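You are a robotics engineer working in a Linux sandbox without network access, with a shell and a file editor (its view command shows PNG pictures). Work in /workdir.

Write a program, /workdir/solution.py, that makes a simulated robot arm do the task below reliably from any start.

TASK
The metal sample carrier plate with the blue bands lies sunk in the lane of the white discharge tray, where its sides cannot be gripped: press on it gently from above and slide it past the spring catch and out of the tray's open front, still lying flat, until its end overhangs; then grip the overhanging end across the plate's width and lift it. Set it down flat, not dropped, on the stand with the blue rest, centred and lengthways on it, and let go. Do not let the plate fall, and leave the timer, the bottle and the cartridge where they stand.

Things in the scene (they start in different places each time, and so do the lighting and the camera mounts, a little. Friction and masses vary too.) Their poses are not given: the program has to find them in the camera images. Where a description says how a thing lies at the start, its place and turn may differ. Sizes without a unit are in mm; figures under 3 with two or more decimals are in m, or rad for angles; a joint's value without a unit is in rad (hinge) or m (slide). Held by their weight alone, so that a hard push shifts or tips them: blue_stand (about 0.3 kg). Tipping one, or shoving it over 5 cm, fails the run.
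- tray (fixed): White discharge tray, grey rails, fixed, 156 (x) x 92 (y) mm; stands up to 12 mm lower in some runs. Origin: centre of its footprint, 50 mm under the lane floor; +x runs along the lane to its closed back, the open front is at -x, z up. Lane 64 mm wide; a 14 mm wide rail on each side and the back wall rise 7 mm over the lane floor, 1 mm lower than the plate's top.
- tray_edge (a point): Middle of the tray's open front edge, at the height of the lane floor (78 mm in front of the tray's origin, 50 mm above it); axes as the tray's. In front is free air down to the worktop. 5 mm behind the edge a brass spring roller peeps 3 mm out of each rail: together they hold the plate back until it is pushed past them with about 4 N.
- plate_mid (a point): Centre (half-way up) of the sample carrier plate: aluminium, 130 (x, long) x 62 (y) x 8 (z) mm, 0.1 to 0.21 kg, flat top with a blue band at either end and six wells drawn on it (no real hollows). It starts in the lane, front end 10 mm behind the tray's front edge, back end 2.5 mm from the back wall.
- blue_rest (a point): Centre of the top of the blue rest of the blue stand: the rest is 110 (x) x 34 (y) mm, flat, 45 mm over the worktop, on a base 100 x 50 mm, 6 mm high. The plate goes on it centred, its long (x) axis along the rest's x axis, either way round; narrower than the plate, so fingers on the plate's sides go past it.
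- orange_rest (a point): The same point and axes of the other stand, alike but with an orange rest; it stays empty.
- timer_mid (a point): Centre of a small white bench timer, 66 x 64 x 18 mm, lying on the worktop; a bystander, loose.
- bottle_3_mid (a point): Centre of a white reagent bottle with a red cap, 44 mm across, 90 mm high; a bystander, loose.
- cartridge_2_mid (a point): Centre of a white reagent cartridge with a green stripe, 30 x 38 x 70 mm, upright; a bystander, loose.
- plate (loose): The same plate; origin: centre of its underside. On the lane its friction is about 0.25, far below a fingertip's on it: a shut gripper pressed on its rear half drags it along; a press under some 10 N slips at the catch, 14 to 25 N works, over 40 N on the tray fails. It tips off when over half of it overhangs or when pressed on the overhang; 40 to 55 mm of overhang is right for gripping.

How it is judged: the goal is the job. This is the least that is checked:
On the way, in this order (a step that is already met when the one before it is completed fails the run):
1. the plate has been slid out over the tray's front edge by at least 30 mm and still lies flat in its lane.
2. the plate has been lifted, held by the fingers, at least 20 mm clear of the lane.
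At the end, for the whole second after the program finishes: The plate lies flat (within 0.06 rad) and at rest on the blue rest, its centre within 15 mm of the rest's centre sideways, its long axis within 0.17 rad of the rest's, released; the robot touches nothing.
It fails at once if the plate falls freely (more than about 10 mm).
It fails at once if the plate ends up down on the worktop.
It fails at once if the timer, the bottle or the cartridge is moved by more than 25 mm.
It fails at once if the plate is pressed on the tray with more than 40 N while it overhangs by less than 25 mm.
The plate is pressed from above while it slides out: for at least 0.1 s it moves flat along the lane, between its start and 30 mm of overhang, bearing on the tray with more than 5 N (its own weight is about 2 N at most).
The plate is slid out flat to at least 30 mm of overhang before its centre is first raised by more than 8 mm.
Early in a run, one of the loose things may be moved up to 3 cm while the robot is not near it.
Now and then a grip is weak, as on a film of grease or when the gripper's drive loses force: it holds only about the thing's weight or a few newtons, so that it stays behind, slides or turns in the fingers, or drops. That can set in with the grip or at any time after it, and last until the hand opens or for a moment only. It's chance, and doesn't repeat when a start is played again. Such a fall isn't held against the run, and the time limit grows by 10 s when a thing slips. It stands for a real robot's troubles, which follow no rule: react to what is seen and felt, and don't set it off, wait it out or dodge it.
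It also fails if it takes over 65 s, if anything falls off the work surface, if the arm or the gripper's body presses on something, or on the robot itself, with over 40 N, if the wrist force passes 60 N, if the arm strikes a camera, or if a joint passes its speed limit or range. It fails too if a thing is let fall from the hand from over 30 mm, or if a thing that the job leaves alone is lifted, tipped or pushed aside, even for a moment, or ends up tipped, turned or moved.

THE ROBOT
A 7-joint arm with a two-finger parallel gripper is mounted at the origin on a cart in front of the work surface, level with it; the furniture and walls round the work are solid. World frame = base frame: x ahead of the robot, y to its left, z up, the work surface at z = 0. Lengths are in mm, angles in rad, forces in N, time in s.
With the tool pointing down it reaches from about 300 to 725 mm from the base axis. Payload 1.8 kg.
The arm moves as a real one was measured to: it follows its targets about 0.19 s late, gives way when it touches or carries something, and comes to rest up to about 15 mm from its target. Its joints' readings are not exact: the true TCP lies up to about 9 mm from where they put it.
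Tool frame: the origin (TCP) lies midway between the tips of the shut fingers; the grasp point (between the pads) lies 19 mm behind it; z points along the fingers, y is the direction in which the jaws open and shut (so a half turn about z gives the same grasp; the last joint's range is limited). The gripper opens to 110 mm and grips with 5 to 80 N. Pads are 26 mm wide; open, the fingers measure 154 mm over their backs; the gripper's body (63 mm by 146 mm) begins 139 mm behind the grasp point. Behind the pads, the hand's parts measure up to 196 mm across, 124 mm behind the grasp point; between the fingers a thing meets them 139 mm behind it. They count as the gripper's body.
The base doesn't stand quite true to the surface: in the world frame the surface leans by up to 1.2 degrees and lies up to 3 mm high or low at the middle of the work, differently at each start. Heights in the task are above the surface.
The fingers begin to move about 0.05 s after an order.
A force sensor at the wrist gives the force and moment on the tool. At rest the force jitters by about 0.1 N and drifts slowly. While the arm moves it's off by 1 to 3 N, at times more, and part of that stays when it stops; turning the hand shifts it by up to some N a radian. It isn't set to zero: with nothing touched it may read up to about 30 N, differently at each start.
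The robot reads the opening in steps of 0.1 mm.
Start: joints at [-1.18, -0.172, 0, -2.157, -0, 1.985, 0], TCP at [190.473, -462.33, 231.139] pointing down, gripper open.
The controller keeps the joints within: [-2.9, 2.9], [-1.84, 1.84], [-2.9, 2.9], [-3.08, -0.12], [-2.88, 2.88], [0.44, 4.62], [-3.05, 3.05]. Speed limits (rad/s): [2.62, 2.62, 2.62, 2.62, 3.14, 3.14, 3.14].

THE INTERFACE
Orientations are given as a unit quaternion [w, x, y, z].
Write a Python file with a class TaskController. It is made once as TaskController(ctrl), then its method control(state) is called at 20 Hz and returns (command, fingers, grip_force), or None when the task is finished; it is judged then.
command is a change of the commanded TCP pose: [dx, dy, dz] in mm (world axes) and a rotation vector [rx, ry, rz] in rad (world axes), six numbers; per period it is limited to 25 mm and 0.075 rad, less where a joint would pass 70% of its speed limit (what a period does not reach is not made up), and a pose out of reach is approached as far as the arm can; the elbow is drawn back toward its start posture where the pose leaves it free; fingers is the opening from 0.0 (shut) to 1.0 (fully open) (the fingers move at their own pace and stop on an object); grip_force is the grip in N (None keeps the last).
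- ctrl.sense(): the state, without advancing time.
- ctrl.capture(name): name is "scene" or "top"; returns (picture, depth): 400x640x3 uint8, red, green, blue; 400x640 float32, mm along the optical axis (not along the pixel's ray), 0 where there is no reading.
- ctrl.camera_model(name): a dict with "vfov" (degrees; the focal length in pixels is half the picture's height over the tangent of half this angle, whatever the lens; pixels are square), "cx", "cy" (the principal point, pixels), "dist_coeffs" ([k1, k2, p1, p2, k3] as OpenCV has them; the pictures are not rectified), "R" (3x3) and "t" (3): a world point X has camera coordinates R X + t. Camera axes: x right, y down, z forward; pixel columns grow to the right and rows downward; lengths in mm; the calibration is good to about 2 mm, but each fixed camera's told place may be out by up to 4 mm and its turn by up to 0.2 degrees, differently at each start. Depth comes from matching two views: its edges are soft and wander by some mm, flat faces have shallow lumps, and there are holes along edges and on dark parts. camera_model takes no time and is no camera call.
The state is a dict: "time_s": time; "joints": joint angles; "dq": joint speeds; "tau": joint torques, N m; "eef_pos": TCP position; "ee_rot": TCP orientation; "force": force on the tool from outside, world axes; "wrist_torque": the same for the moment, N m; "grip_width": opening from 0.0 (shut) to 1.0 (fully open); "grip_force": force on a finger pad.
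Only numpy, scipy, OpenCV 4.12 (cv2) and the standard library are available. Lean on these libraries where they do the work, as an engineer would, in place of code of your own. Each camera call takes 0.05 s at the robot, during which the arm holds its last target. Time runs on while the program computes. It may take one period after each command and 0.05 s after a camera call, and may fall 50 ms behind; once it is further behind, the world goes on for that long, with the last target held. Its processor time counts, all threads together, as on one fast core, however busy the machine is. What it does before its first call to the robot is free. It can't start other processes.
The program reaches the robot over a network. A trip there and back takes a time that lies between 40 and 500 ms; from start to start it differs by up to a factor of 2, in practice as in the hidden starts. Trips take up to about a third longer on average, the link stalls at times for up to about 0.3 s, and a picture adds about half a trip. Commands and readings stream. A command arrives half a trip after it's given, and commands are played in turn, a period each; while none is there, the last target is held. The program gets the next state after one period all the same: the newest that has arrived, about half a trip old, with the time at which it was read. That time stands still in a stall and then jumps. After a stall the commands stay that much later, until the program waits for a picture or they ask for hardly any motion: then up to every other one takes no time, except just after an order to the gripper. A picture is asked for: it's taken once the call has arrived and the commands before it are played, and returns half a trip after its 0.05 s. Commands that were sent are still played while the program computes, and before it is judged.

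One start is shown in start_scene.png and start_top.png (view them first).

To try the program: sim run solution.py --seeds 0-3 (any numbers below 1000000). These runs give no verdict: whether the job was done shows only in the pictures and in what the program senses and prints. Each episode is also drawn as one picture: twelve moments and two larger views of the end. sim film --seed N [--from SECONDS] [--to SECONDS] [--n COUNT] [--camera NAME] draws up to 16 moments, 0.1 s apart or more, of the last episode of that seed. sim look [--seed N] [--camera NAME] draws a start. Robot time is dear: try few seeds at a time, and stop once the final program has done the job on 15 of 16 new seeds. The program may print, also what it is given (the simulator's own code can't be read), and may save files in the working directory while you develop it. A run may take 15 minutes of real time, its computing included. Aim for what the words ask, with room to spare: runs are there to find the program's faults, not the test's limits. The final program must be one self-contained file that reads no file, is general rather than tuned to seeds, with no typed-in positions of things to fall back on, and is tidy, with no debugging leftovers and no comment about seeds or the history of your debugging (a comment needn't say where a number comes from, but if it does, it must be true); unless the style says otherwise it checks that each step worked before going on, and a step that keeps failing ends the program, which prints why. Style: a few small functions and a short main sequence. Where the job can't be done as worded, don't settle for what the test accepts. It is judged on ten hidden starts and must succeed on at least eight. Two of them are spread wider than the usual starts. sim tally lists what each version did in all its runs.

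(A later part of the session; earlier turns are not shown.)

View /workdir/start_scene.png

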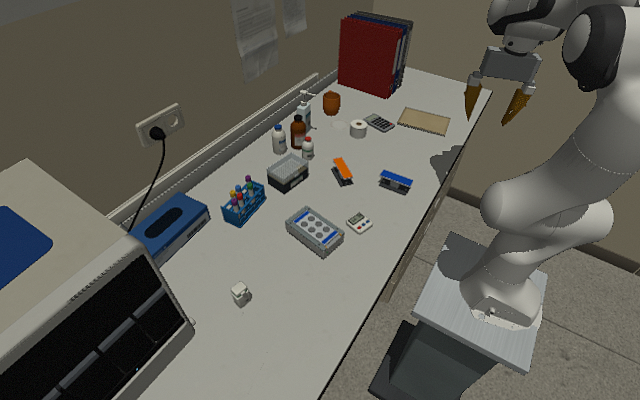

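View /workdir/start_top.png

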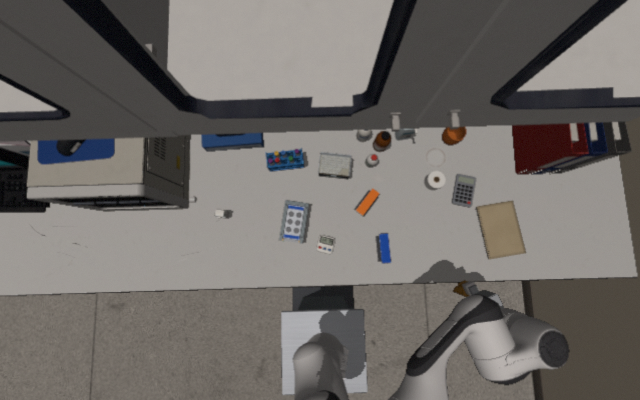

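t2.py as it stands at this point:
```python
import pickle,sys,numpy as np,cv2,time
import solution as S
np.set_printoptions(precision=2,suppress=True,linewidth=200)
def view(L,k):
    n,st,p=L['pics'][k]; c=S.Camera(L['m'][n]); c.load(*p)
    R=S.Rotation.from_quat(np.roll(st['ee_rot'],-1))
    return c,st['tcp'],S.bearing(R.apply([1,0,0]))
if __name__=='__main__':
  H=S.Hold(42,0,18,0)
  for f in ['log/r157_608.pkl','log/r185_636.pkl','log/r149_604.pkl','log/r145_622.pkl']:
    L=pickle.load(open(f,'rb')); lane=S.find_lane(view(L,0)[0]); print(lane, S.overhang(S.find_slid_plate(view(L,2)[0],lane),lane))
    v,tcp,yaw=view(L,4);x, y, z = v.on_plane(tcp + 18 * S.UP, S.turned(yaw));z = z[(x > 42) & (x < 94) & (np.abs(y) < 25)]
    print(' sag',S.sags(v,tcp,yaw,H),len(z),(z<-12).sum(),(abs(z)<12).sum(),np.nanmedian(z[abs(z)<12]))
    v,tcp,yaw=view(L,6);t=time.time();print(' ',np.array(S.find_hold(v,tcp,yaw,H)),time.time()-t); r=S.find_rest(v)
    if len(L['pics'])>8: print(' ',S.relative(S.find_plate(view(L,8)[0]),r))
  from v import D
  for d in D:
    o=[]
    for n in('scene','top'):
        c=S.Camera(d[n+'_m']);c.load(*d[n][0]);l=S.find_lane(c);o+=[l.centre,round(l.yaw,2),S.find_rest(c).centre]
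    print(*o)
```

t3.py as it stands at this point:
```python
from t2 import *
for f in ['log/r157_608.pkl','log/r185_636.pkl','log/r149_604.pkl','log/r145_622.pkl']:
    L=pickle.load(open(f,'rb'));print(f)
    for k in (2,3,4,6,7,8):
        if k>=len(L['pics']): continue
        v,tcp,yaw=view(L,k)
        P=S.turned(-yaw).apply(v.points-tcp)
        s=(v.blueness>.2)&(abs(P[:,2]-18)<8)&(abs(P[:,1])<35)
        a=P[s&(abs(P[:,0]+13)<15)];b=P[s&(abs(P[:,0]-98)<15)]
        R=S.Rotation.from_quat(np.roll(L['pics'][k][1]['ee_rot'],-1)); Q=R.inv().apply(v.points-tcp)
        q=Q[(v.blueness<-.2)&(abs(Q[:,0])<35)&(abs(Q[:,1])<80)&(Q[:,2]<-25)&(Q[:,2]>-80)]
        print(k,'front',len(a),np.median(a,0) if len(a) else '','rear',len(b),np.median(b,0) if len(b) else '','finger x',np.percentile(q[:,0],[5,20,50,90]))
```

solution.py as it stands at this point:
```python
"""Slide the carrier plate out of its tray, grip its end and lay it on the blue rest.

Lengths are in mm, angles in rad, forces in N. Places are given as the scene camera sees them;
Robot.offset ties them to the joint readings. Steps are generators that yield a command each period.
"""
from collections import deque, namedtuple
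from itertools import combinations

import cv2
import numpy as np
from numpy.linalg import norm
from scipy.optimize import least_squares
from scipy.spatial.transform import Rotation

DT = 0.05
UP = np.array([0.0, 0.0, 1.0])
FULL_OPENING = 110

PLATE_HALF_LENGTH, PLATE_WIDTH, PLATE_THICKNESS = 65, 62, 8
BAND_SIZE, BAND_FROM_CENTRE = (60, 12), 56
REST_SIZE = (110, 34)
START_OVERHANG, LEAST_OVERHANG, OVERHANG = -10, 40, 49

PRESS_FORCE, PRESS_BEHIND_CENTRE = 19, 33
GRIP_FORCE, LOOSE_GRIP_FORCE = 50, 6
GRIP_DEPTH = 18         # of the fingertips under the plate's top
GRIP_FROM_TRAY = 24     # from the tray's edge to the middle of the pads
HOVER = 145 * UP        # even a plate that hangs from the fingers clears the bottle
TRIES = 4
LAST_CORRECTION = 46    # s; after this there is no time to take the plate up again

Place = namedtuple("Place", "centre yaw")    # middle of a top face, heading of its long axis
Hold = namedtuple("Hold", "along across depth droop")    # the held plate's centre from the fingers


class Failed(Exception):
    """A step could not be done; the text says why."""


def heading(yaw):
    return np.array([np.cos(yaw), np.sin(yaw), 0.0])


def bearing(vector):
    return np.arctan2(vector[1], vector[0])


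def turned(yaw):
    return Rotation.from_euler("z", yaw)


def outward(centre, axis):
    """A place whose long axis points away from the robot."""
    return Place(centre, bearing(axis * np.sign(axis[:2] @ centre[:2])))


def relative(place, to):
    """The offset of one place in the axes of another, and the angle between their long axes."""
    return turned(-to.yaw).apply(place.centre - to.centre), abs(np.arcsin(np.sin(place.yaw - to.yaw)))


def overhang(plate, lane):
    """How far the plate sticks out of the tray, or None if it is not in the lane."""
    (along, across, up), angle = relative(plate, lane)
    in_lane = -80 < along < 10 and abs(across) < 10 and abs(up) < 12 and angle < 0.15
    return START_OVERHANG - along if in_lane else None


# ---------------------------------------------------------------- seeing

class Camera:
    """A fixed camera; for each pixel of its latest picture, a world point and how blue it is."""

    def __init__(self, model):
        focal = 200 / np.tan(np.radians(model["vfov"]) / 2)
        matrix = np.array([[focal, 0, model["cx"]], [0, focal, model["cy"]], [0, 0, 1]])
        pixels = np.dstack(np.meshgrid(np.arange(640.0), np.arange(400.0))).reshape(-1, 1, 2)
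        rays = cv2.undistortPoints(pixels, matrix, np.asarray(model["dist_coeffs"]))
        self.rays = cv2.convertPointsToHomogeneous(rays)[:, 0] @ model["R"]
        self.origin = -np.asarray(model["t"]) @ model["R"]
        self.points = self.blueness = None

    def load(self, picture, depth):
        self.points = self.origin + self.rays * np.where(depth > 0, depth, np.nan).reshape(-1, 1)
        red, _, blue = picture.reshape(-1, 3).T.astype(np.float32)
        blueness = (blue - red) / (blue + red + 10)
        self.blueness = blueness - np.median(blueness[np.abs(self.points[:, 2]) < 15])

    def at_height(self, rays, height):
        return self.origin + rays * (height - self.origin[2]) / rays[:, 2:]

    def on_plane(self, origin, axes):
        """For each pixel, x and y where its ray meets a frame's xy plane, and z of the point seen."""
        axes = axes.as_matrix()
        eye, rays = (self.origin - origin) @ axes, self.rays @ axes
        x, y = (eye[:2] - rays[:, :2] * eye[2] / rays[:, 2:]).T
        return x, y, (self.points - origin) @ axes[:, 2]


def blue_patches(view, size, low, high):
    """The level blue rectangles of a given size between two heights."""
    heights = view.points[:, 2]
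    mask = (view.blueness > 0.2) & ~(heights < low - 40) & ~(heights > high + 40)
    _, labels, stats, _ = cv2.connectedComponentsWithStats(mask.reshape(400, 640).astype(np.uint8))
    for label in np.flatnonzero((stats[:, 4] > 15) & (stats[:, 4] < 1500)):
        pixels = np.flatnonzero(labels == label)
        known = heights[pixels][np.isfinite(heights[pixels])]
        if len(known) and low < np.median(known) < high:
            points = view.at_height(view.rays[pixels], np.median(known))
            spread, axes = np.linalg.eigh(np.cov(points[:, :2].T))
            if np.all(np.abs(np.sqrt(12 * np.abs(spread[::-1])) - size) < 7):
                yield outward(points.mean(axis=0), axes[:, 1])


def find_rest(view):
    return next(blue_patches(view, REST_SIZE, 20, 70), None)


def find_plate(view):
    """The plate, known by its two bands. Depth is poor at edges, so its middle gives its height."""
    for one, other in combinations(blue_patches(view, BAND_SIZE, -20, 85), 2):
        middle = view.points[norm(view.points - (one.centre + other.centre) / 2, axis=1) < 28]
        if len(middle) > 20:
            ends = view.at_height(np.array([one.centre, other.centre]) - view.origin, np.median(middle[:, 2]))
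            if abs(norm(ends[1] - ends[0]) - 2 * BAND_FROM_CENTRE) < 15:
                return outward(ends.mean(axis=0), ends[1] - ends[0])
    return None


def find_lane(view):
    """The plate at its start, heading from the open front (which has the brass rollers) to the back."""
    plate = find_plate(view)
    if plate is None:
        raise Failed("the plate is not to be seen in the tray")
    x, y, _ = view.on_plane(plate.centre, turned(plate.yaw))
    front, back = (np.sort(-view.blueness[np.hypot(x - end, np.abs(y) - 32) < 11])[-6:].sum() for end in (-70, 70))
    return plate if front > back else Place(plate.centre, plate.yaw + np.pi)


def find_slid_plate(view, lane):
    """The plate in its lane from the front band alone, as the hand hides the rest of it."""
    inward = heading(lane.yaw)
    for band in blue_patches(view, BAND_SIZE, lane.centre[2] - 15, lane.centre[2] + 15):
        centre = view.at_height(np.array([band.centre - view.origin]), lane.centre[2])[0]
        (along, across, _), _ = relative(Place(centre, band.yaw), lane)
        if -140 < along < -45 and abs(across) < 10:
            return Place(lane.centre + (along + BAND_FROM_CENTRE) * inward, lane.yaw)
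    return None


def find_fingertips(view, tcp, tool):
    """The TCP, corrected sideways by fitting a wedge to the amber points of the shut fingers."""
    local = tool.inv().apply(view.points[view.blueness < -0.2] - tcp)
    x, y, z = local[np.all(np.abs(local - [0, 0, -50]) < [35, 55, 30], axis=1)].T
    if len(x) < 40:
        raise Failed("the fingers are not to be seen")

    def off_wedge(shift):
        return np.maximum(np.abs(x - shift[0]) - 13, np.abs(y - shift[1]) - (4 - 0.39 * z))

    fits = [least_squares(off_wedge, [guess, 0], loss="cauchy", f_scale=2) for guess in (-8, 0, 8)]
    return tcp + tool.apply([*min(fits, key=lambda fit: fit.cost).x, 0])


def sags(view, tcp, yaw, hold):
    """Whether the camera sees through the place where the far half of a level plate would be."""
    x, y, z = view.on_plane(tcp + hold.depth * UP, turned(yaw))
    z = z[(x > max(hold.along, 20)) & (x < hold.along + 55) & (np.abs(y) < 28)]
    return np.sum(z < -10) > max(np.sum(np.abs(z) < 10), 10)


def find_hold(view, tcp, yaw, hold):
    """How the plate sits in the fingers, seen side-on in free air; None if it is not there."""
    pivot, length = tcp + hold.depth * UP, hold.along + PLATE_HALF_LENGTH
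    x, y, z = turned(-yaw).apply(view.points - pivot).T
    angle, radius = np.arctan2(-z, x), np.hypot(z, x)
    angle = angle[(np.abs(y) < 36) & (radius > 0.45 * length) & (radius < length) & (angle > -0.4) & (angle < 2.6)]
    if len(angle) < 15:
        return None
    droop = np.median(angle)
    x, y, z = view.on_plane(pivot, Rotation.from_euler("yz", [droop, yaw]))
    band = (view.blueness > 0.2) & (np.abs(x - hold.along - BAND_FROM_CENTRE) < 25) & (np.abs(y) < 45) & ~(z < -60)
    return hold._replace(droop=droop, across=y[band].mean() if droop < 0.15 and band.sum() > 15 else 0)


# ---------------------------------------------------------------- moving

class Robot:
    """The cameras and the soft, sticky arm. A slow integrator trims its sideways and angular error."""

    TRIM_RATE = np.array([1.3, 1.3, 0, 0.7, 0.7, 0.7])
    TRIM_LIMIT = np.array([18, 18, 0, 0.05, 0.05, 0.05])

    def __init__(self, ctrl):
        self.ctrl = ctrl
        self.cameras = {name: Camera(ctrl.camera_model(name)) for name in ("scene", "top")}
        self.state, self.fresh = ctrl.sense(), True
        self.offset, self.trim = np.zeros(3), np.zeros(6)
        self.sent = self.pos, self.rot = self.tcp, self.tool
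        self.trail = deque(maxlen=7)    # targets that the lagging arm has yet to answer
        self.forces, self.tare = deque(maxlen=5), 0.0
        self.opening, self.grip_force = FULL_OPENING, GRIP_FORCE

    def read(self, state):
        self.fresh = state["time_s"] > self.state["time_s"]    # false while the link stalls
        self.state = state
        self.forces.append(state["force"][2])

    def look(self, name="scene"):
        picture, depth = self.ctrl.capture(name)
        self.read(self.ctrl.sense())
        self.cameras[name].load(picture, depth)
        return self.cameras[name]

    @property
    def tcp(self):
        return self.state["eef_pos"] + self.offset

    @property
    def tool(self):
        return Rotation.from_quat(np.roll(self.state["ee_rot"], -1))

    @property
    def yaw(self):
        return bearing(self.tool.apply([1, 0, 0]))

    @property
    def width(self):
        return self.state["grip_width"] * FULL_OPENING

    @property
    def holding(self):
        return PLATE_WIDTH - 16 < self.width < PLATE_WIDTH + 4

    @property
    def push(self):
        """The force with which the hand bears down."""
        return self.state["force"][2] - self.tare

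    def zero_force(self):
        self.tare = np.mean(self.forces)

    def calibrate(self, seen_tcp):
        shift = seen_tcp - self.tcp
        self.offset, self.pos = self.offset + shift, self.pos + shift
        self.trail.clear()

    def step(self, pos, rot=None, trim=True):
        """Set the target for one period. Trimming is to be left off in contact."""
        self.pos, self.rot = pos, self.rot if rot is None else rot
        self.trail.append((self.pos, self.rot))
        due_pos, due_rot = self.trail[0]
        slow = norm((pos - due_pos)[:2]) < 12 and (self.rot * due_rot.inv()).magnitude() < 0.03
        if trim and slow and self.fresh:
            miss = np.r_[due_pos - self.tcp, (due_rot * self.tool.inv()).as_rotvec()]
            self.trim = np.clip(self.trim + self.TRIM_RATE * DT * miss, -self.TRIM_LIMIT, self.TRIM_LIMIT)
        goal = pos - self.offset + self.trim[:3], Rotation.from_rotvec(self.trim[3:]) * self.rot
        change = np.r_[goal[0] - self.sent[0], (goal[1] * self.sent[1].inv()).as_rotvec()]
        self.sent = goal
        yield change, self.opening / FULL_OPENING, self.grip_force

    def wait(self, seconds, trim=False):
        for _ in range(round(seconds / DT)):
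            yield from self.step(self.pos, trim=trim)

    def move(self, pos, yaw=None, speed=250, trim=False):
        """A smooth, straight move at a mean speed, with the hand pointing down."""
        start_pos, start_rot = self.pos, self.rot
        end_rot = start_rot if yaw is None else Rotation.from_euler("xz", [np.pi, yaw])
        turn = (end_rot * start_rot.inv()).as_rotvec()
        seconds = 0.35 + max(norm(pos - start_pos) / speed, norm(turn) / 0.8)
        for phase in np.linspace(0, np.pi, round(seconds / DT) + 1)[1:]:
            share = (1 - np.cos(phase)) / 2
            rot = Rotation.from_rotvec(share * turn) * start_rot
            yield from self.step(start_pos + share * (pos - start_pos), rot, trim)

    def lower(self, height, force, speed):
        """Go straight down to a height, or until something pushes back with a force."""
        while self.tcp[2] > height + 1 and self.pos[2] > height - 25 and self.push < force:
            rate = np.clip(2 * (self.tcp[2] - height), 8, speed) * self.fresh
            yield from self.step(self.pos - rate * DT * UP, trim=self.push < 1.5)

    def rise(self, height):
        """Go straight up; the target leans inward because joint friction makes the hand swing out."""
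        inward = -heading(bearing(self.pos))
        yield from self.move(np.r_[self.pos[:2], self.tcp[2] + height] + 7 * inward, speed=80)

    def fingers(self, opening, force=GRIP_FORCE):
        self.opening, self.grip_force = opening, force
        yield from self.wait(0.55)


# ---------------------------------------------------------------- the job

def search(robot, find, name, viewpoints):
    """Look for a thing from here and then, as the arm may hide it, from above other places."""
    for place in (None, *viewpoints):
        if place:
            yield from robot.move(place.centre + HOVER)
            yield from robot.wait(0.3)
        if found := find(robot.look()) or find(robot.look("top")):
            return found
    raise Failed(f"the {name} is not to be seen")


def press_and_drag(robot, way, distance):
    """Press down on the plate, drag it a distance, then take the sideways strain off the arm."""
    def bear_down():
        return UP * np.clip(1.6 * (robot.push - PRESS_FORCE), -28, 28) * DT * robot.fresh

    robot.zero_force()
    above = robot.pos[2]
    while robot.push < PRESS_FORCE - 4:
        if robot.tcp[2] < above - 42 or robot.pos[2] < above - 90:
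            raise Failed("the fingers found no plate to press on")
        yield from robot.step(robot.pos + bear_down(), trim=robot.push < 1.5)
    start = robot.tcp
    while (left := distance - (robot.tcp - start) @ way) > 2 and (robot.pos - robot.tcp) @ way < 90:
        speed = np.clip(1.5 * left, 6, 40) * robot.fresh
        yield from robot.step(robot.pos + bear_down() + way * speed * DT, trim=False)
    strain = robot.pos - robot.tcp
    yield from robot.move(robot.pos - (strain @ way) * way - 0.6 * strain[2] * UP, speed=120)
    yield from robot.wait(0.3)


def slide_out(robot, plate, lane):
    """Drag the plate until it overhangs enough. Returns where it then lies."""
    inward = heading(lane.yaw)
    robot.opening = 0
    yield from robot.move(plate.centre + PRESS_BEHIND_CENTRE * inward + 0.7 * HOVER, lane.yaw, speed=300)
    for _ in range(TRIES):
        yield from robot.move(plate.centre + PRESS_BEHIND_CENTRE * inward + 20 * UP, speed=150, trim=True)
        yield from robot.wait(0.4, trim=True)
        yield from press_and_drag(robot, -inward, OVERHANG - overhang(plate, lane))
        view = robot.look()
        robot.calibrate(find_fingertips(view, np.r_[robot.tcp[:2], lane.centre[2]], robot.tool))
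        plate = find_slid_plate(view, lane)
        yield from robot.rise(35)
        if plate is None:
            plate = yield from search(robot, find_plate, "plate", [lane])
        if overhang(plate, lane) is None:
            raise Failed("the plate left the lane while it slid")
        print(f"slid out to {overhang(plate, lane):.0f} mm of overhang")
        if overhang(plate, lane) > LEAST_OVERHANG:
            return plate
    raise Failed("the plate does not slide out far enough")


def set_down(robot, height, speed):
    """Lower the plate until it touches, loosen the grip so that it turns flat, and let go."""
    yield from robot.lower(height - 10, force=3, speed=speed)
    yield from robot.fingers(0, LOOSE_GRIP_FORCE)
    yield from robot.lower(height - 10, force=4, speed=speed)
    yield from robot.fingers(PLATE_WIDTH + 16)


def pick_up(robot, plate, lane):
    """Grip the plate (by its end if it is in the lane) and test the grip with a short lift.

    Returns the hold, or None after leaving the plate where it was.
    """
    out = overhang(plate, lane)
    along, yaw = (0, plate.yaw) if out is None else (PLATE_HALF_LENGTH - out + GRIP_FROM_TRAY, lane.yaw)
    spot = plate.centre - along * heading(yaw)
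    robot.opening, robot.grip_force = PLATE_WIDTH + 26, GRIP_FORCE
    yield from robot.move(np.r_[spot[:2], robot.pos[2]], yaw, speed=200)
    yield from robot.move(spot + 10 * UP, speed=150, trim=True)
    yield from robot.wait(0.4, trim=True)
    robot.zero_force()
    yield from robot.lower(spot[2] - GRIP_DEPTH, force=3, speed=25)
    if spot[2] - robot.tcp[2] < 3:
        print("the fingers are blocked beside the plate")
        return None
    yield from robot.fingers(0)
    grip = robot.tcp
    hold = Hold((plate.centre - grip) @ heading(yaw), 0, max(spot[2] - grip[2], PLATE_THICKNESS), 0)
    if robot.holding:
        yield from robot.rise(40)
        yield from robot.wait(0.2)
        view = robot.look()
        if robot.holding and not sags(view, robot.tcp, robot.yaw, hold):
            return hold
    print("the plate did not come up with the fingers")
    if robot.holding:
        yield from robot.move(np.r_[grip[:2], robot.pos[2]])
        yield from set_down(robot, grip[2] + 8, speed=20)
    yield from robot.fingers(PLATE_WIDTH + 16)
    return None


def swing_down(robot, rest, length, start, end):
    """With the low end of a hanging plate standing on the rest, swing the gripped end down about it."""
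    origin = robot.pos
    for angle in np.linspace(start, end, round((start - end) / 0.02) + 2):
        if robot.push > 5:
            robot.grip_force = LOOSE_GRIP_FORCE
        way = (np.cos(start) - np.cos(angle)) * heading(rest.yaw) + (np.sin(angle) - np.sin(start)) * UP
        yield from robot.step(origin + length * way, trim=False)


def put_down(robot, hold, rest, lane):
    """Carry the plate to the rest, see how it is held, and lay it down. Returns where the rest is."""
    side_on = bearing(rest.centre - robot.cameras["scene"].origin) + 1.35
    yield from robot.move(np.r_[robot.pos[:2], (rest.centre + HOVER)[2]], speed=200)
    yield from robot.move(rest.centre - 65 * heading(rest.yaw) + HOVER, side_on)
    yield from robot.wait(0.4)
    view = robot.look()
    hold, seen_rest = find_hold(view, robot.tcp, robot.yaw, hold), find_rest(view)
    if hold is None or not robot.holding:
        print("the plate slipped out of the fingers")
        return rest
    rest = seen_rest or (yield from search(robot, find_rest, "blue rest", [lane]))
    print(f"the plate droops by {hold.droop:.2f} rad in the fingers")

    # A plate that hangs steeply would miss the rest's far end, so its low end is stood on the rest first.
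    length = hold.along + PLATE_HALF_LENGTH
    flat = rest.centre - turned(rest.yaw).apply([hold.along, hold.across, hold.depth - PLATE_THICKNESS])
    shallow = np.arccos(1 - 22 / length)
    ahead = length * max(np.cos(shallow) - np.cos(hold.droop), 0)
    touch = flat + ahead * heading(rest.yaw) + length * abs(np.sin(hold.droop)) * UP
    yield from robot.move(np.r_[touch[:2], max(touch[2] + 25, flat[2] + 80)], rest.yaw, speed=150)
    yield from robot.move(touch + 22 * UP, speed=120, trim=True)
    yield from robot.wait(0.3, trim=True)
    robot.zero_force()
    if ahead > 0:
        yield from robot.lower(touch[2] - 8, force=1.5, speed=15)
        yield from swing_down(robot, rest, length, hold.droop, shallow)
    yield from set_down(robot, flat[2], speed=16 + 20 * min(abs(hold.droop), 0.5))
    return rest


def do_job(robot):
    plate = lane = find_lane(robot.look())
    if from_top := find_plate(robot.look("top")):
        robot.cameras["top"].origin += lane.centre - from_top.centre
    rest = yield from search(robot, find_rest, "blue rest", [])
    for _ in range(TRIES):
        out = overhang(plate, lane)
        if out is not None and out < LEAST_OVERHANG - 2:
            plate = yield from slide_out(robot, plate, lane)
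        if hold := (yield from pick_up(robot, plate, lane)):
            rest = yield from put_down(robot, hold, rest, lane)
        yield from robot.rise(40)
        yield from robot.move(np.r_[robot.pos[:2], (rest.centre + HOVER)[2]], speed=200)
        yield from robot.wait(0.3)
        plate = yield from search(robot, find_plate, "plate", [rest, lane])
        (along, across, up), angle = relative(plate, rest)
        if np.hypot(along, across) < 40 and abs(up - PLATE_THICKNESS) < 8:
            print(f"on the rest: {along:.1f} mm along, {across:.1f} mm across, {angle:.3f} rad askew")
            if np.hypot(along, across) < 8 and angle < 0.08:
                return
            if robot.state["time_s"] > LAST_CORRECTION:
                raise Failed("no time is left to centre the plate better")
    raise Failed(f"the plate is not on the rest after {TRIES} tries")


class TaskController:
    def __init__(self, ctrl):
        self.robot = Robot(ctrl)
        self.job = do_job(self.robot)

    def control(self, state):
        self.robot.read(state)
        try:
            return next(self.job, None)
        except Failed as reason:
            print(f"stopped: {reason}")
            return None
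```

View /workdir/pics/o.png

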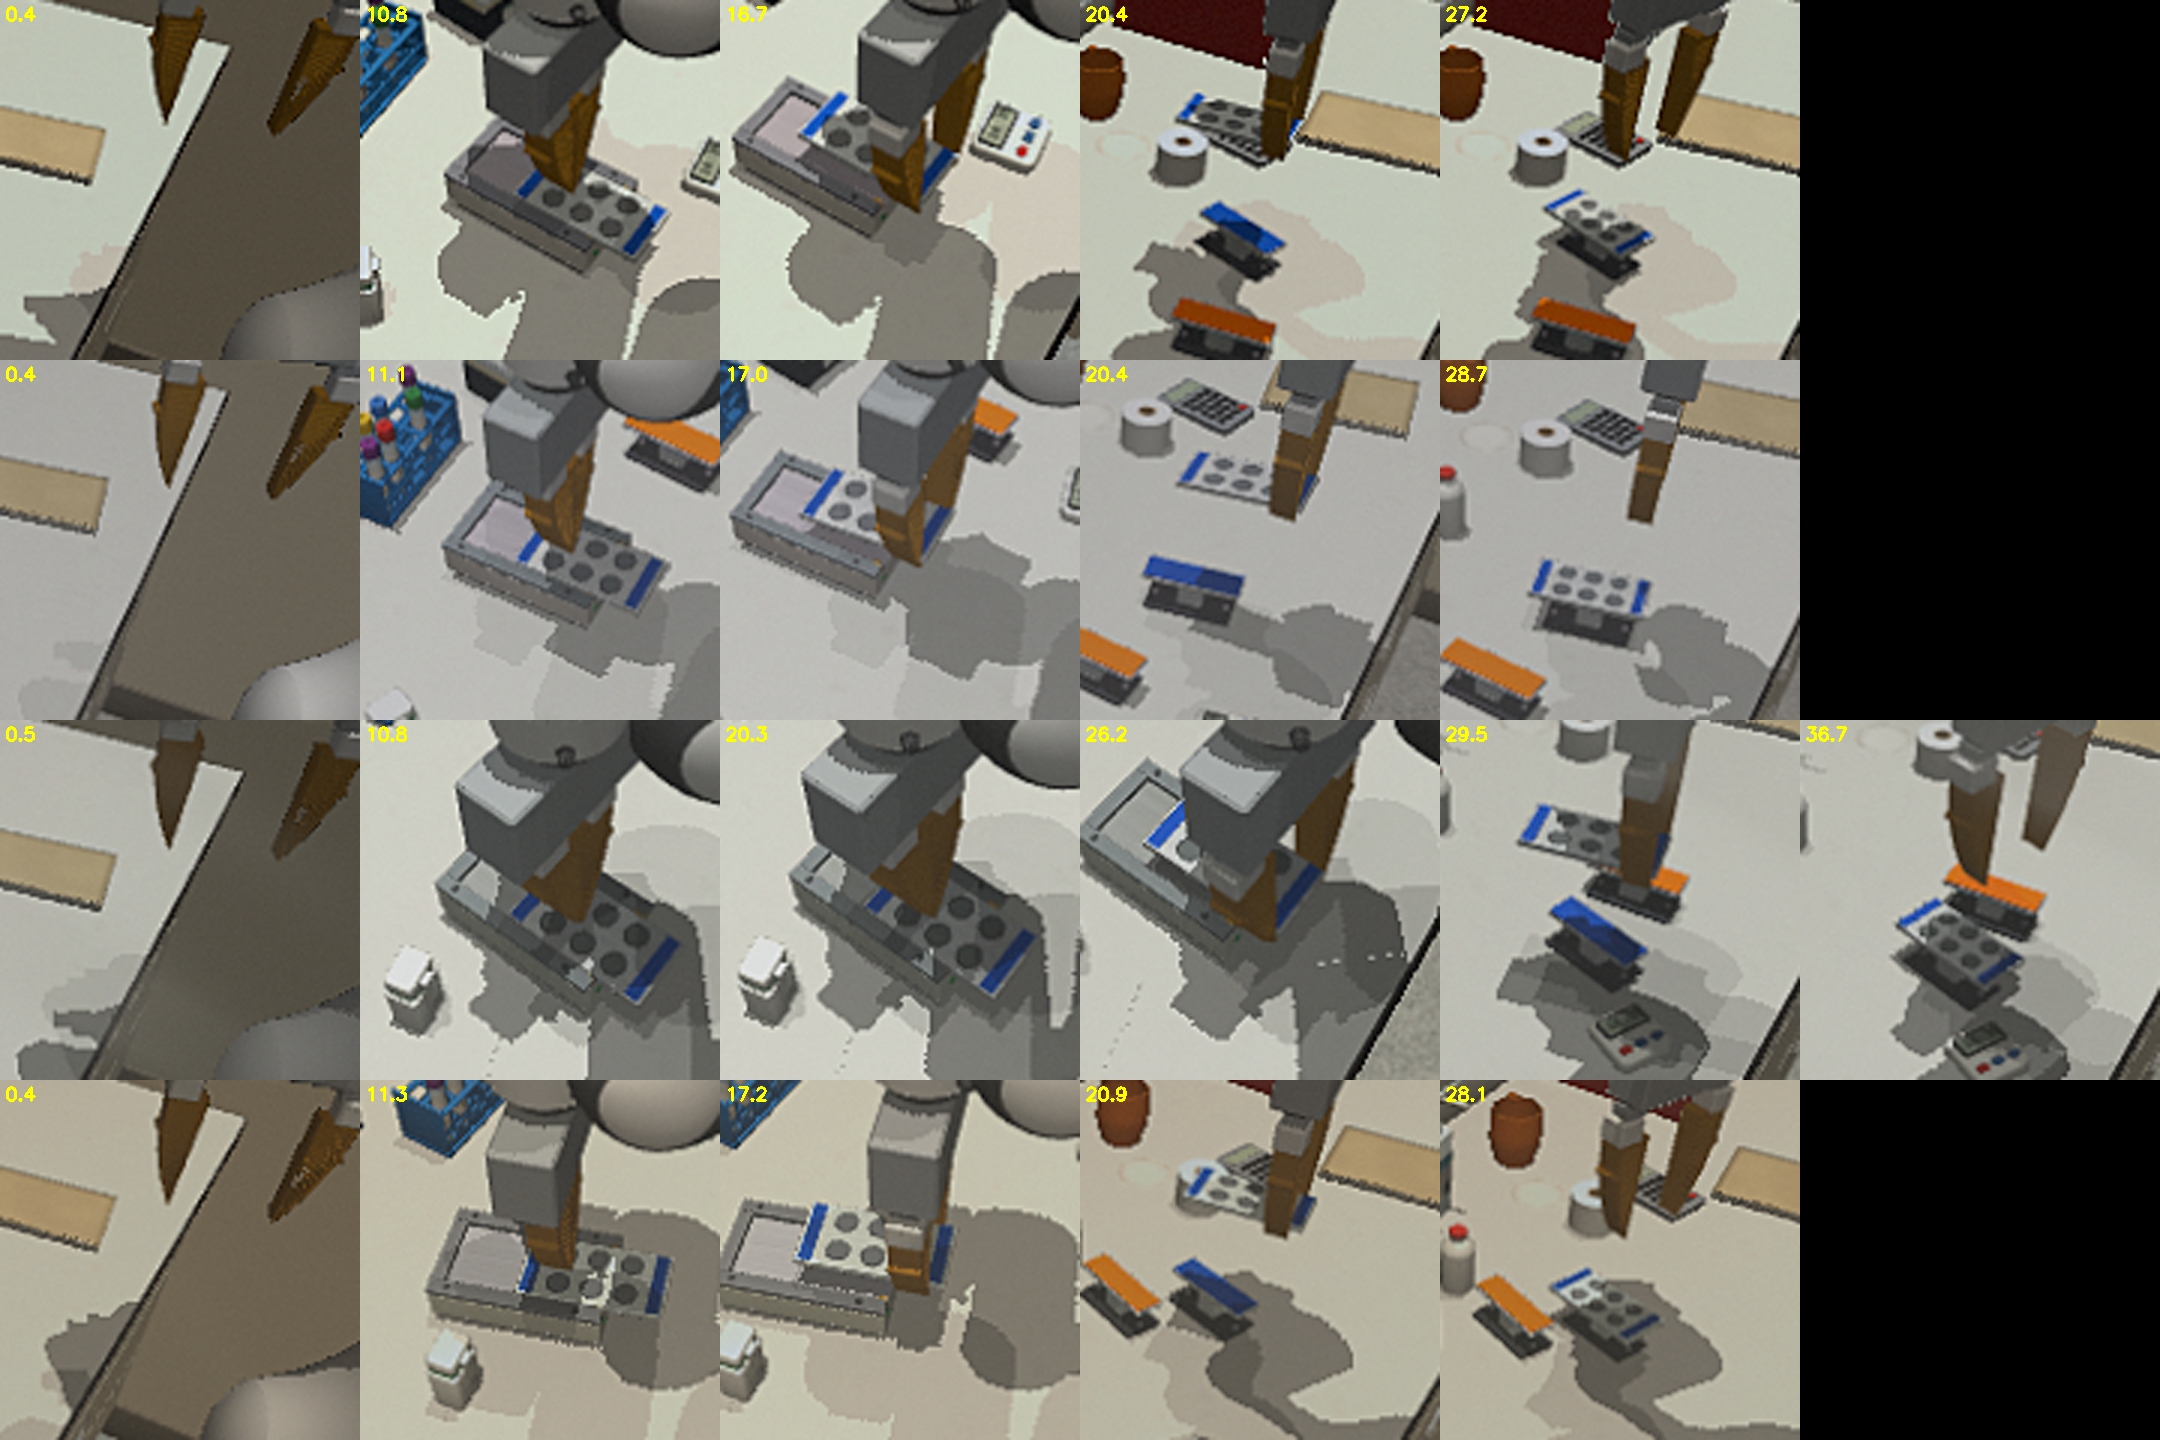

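```bash
cd /workdir; cat > t3.py <<'E'
from t2 import *
for f in sys.argv[1:]:
    L=pickle.load(open(f,'rb'))
    sc=[k for k,p in enumerate(L['pics']) if p[0]=='scene']
    r0=S.find_rest(view(L,0)[0])
    v,tcp,yaw=view(L,sc[-2]); h=S.find_hold(v,tcp,yaw,S.Hold(46,0,18,0)); r=S.find_rest(v)
    p=S.find_plate(view(L,sc[-1])[0]); e=S.relative(p,r)[0]
    s=[s for s in L['log'] if 'set_do.finger' in s['tag']][3]
    te=S.turned(-r.yaw).apply(s['eef_pos']-s['cmd'])
    off=L['pics'][-1][1]['offset']
    t=S.turned(-r.yaw).apply(s['eef_pos']+off-r.centre)
    vv=view(L,sc[-1])[0]; pk=vv.at_height(np.array([p.centre-vv.origin]),r.centre[2]+8)[0]
    print(f,'hold across %.1f droop %.2f'%(h.across,h.droop),'tcp err',te[:2],'tcp-rest',t,'final',e,'at known h',S.turned(-r.yaw).apply(pk-r.centre)[:2],'dead-reck across %.1f'%(e[1]-t[1]),'rest z',r0.centre[2].round(1),r.centre[2].round(1))
E
python3 t3.py log/r177_641.pkl log/r162_630.pkl log/r185_640.pkl log/r136_609.pkl log/r146_637.pkl log/r165_654.pkl
```

```text
log/r177_641.pkl hold across 11.2 droop -0.03 tcp err [1.46 1.78] tcp-rest [-43.52  -6.73 -11.18] final [ 3.94 -1.03  6.74] at known h [3.08 0.34] dead-reck across 5.7 rest z 49.8 50.0
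log/r162_630.pkl hold across 3.4 droop -0.01 tcp err [2.02 1.68] tcp-rest [-46.1    0.06  -6.59] final [5.45 4.48 9.67] at known h [6.82 2.65] dead-reck across 4.4 rest z 35.9 36.0
log/r185_640.pkl hold across 5.8 droop 0.09 tcp err [ 1.4  -0.68] tcp-rest [-44.48  -8.31  -9.92] final [ 3.75 -4.36  9.95] at known h [ 4.01 -6.6 ] dead-reck across 4.0 rest z 49.0 48.4
log/r136_609.pkl hold across 11.3 droop -0.02 tcp err [1.2  0.32] tcp-rest [-46.58 -10.84 -11.45] final [ 0.32 -3.52  8.86] at known h [ 0.89 -4.23] dead-reck across 7.3 rest z 43.1 43.3
log/r146_637.pkl hold across 4.5 droop -0.00 tcp err [0.95 1.39] tcp-rest [-38.17  -1.31 -12.04] final [1.65 6.07 8.3 ] at known h [1.9  5.77] dead-reck across 7.4 rest z 49.8 49.1
log/r165_654.pkl hold across 7.2 droop -0.00 tcp err [0.82 1.78] tcp-rest [-46.98  -3.71  -8.5 ] final [ 2.49 -0.02  8.02] at known h [ 2.51 -0.04] dead-reck across 3.7 rest z 41.0 43.2
```

```bash
cd /workdir; cat > t4.py <<'E'
from t2 import *
for f in sys.argv[1:]:
    L=pickle.load(open(f,'rb'))
    sc=[k for k,p in enumerate(L['pics']) if p[0]=='scene']
    old=not any('set_do' in s['tag'] for s in L['log'])
    k=sc[-3] if old else sc[-2]
    v,tcp,yaw=view(L,k); r=S.find_rest(v)
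    p=S.find_plate(view(L,sc[-1])[0]); e=S.relative(p,r)[0]
    s=[s for s in L['log'] if ('put_do.finger' if old else 'set_do.finger') in s['tag']][1]
    off=L['pics'][-1][1]['offset']
    t=S.turned(-r.yaw).apply(s['eef_pos']+off-r.centre)
    out=[]
    Q=S.turned(-yaw).apply(v.points-tcp-18*S.UP)
    m=(Q[:,0]>35)&(Q[:,0]<90)&(abs(Q[:,1]-5)<20)&(abs(Q[:,2])<25)
    zi=np.median(Q[m,2]); th=np.median(np.arctan2(-Q[m,2],Q[m,0]))
    for dz,dr in((0,0),(zi,0),(0,th)):
        x,y,z=v.on_plane(tcp+(18+dz)*S.UP,S.Rotation.from_euler('yz',[dr,yaw]))
        b=(v.blueness>.2)&(abs(x-100)<25)&(abs(y)<50)&~(z<-60); out.append(y[b].mean())
    print(f,'truth %.1f'%(e[1]-t[1]),np.array(out),'zi %.1f n %d'%(zi,m.sum()),'x %.1f'%(x[b].mean()-56),'true along %.1f'%(e[0]-t[0]),'speed',np.abs(L['pics'][k][1]['dq']).max().round(2), 'touch z %.1f'%(t[2]+10), 'dyaw %.2f'%(r.yaw-yaw))
E
python3 t4.py log/r177_641.pkl log/r162_630.pkl log/r185_640.pkl log/r136_609.pkl log/r146_637.pkl log/r165_654.pkl log/r157_608.pkl log/r149_604.pkl log/r145_622.pkl
```

```text
log/r177_641.pkl truth 5.5 [ 6.27 10.61 13.32] zi 2.9 n 116 x 49.5 true along 47.7 speed 0.09 touch z -0.8 dyaw -0.31
log/r162_630.pkl truth 4.3 [2.23 3.55 4.25] zi 0.8 n 95 x 55.0 true along 51.9 speed 0.14 touch z 3.7 dyaw -0.42
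log/r185_640.pkl truth 3.8 [19.07 11.    6.54] zi -6.0 n 134 x 48.6 true along 48.4 speed 0.13 touch z 0.3 dyaw 0.16
log/r136_609.pkl truth 7.4 [ 8.6  10.85 12.27] zi 1.9 n 182 x 49.1 true along 47.6 speed 0.14 touch z -1.2 dyaw -0.46
log/r146_637.pkl truth 7.3 [4.12 4.62 4.88] zi 0.3 n 113 x 44.6 true along 40.5 speed 0.12 touch z -1.8 dyaw -0.44
log/r165_654.pkl truth 3.6 [7.1  8.04 8.8 ] zi 0.6 n 97 x 53.2 true along 49.8 speed 0.14 touch z 1.8 dyaw -0.60
log/r157_608.pkl truth 3.9 [6.54 3.58 1.94] zi -2.1 n 112 x 44.9 true along 37.9 speed 0.03 touch z 1.8 dyaw -0.64
log/r149_604.pkl truth 3.4 [ 4.75  1.54 -0.28] zi -2.5 n 120 x 45.0 true along 39.4 speed 0.07 touch z 0.8 dyaw -0.40
log/r145_622.pkl truth 3.3 [3.31 4.12 4.51] zi 0.6 n 130 x 43.2 true along 41.6 speed 0.05 touch z 0.5 dyaw -0.05
```

```bash
cd /workdir; python3 - <<'E'
s=open('solution.py').read()
def R(a,b):
    global s
    assert s.count(a)==1,(s.count(a),a)
    s=s.replace(a,b)
R("START_OVERHANG, LEAST_OVERHANG, OVERHANG = -10, 40, 49","START_OVERHANG, LEAST_OVERHANG, OVERHANG = -10, 40, 50")
R("GRIP_FORCE, LOOSE_GRIP_FORCE = 50, 6","LOOSE_GRIP, FIRM_GRIP, FULL_GRIP = 12, 50, 80")
s=s.replace("LOOSE_GRIP_FORCE","LOOSE_GRIP").replace("GRIP_FORCE","FIRM_GRIP")
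R("""    droop = np.median(angle)
    x, y, z = view.on_plane(pivot, Rotation.from_euler("yz", [droop, yaw]))
""","""    droop = np.median(angle)
    if abs(droop) < 0.06:    # within what depth can tell
        droop = 0.0
    x, y, z = view.on_plane(pivot, Rotation.from_euler("yz", [droop, yaw]))
""")
R("""    return hold._replace(droop=droop, across=y[band].mean() if droop < 0.15 and band.sum() > 15 else 0)
""","""    across = np.clip(y[band].mean(), -8, 8) if droop < 0.5 and band.sum() > 15 else 0
    return hold._replace(droop=droop, across=across)
""")
R("""        self.opening, self.grip_force = FULL_OPENING, FIRM_GRIP
""","""        self.opening, self.grip_force = FULL_OPENING, FIRM_GRIP
        self.watched_width, self.slipped = None, False
""")
R("""        self.forces.append(state["force"][2])
""","""        self.forces.append(state["force"][2])
        if self.watched_width and abs(self.width - self.watched_width) > 1:
            self.watched_width, self.slipped, self.grip_force = None, True, FULL_GRIP
""")
R("""    def calibrate(self""","""    def watch_grip(self, on=True):
        \"\"\"While on, a change of the opening counts as a slip and makes the fingers squeeze harder.\"\"\"
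        self.watched_width, self.slipped = self.width if on else None, False

    def calibrate(self""")
R("""        self.opening, self.grip_force = opening, force
""","""        self.watch_grip(False)
        self.opening, self.grip_force = opening, force
""")
R("""        speed = np.clip(1.5 * left, 6, 40) * robot.fresh
        yield from robot.step(robot.pos + bear_down() + way * speed * DT, trim=False)
""","""        speed = np.clip(1.5 * left, 6, 40) if (robot.pos - robot.tcp) @ way > 22 else 40
        yield from robot.step(robot.pos + bear_down() + way * speed * DT * robot.fresh, trim=False)
""")
R("(strain @ way) * way - 0.6","(strain @ way - 7) * way - 0.6")
a=s.index("def set_down"); b=s.index("def pick_up")
s=s[:a]+'''def set_down(robot, lowest, lowest_when_loose, speed):
    """Lower the plate until it touches, loosen the grip so that it turns flat, and let go."""
    robot.watch_grip(False)
    yield from robot.lower(lowest, force=3, speed=speed)
    yield from robot.fingers(0, LOOSE_GRIP)
    yield from robot.lower(lowest_when_loose, force=4.5, speed=speed)
    yield from robot.fingers(PLATE_WIDTH + 16)


'''+s[b:]
R("""    if robot.holding:
        yield from robot.rise(40)
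""","""    if robot.holding:
        robot.watch_grip()
        yield from robot.rise(40)
""")
R("""        yield from robot.move(np.r_[grip[:2], robot.pos[2]])
        yield from set_down(robot, grip[2] + 8, speed=20)
    yield from robot.fingers(PLATE_WIDTH + 16)
    return None
""","""        yield from robot.move(np.r_[grip[:2], robot.tcp[2]] + 3 * heading(yaw))
        yield from set_down(robot, grip[2], grip[2] + 6, speed=25)
    return None
""")
a=s.index("def swing_down"); b=s.index("def do_job")
s=s[:a]+'''def swing_down(robot, rest, length, start, end):
    """With the low end of a hanging plate standing on the rest, swing the gripped end down about it."""
    origin = robot.pos
    for angle in np.linspace(start, end, round((start - end) / 0.02) + 2):
        if robot.push > 5:
            robot.grip_force = LOOSE_GRIP
        way = (np.cos(start) - np.cos(angle)) * heading(rest.yaw) + (np.sin(angle) - np.sin(start)) * UP
        yield from robot.step(origin + length * way, trim=False)


def lay_on_rest(robot, hold, rest):
    """Lay the plate down from above the rest. Breaks off, returning False, if it slips on the way."""
    length, droop = hold.along + PLATE_HALF_LENGTH, hold.droop
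    flat = rest.centre - turned(rest.yaw).apply([hold.along, hold.across, hold.depth - PLATE_THICKNESS])
    shallow = np.arccos(1 - 22 / length)    # at this droop the plate's low end is well on the rest
    ahead = length * max(np.cos(shallow) - np.cos(droop), 0)
    touch = flat + ahead * heading(rest.yaw) + length * abs(np.sin(droop)) * UP
    robot.watch_grip()
    for command in chain(robot.move(np.r_[touch[:2], max(touch[2] + 25, flat[2] + 80)], rest.yaw, speed=150),
                         robot.move(touch + 22 * UP, speed=120, trim=True), robot.wait(0.3, trim=True)):
        yield command
        if robot.slipped:
            return False
    robot.zero_force()
    if ahead > 0:
        robot.watch_grip(False)
        yield from robot.lower(touch[2] - 6, force=1.5, speed=15)
        yield from swing_down(robot, rest, length, droop, shallow)
    yield from set_down(robot, flat[2] - 8, flat[2] - 8, speed=16 + 20 * min(abs(droop), 0.5))
    return True


def put_down(robot, hold, rest, lane):
    """Carry the plate over the rest, see how it is held, and lay it down. Returns where the rest is."""
    side_on = bearing(rest.centre - robot.cameras["scene"].origin) + 1.35
    for _ in range(TRIES):
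        yield from robot.move(np.r_[robot.pos[:2], (rest.centre + HOVER)[2]], speed=200)
        yield from robot.move(rest.centre - 65 * heading(rest.yaw) + HOVER, side_on)
        yield from robot.wait(0.5)
        view = robot.look()
        seen, seen_rest = find_hold(view, robot.tcp, robot.yaw, hold), find_rest(view)
        if not robot.holding:
            print("the plate slipped out of the fingers")
            return seen_rest or rest
        if seen:
            print(f"the plate droops by {seen.droop:.2f} rad in the fingers")
            rest = seen_rest or (yield from search(robot, find_rest, "blue rest", [lane]))
            if (yield from lay_on_rest(robot, seen, rest)):
                return rest
        else:
            side_on -= 0.35
    raise Failed("the plate is not seen to stay still in the fingers")


'''+s[b:]
R("from itertools import combinations","from itertools import chain, combinations")
open('solution.py','w').write(s)
E
cat > mk.sh <<'E'
# usage: mk.sh name stage delay duration opening
cat solution.py devtail.py > $1.py
cat >> $1.py <<EOF

def _tamper(s, st, tag, r):
    if not hasattr(s, 't0'): s.t0, s.done = None, False
    if s.t0 is None and '$2' in '.'.join(tag): s.t0 = st['time_s'] + $3; s.n = round($4 / 0.05)
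    if s.t0 is not None and not s.done and st['time_s'] >= s.t0:
        if r[1] > 0.1 or s.n <= 0: s.done = True; print('tamper ends', st['time_s'])
        else:
            s.n -= 1
            return r[0], $5 / 110, r[2]
    return r
EOF
E
bash mk.sh devA pick_up.rise 0 99 61.5; bash mk.sh devB put_down 2.0 99 61.5
sim run devA.py --seeds 10; sim run devB.py --seeds 11
```

```text
seed 10: ran (38.12 s, 0.11 s of it while the program computed)
  peaks (forces smoothed over 0.04 s; joint_speed as a share of its limit): {'wrist_N': 18.83, 'joint_speed': 0.27}
  printed:
    slid out to 44 mm of overhang
    the plate did not come up with the fingers
    tamper ends 18.75
    the plate droops by 0.00 rad in the fingers
    on the rest: 2.8 mm along, -6.1 mm across, 0.036 rad askew
    log/r154_630.pkl offset [-2.9   1.04 -4.19]
seed 10 drawn, picture: /workdir/pics/film_24_10.png
1 run
seed 11: ran (25.92 s)
  peaks (forces smoothed over 0.04 s; joint_speed as a share of its limit): {'wrist_N': 19.13, 'joint_speed': 0.35}
  printed:
    slid out to 46 mm of overhang
    stopped: the plate is not seen to stay still in the fingers
    log/r138_646.pkl offset [-6.88  1.49 -2.05]
seed 11 drawn, picture: /workdir/pics/film_25_11.png
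1 run
```

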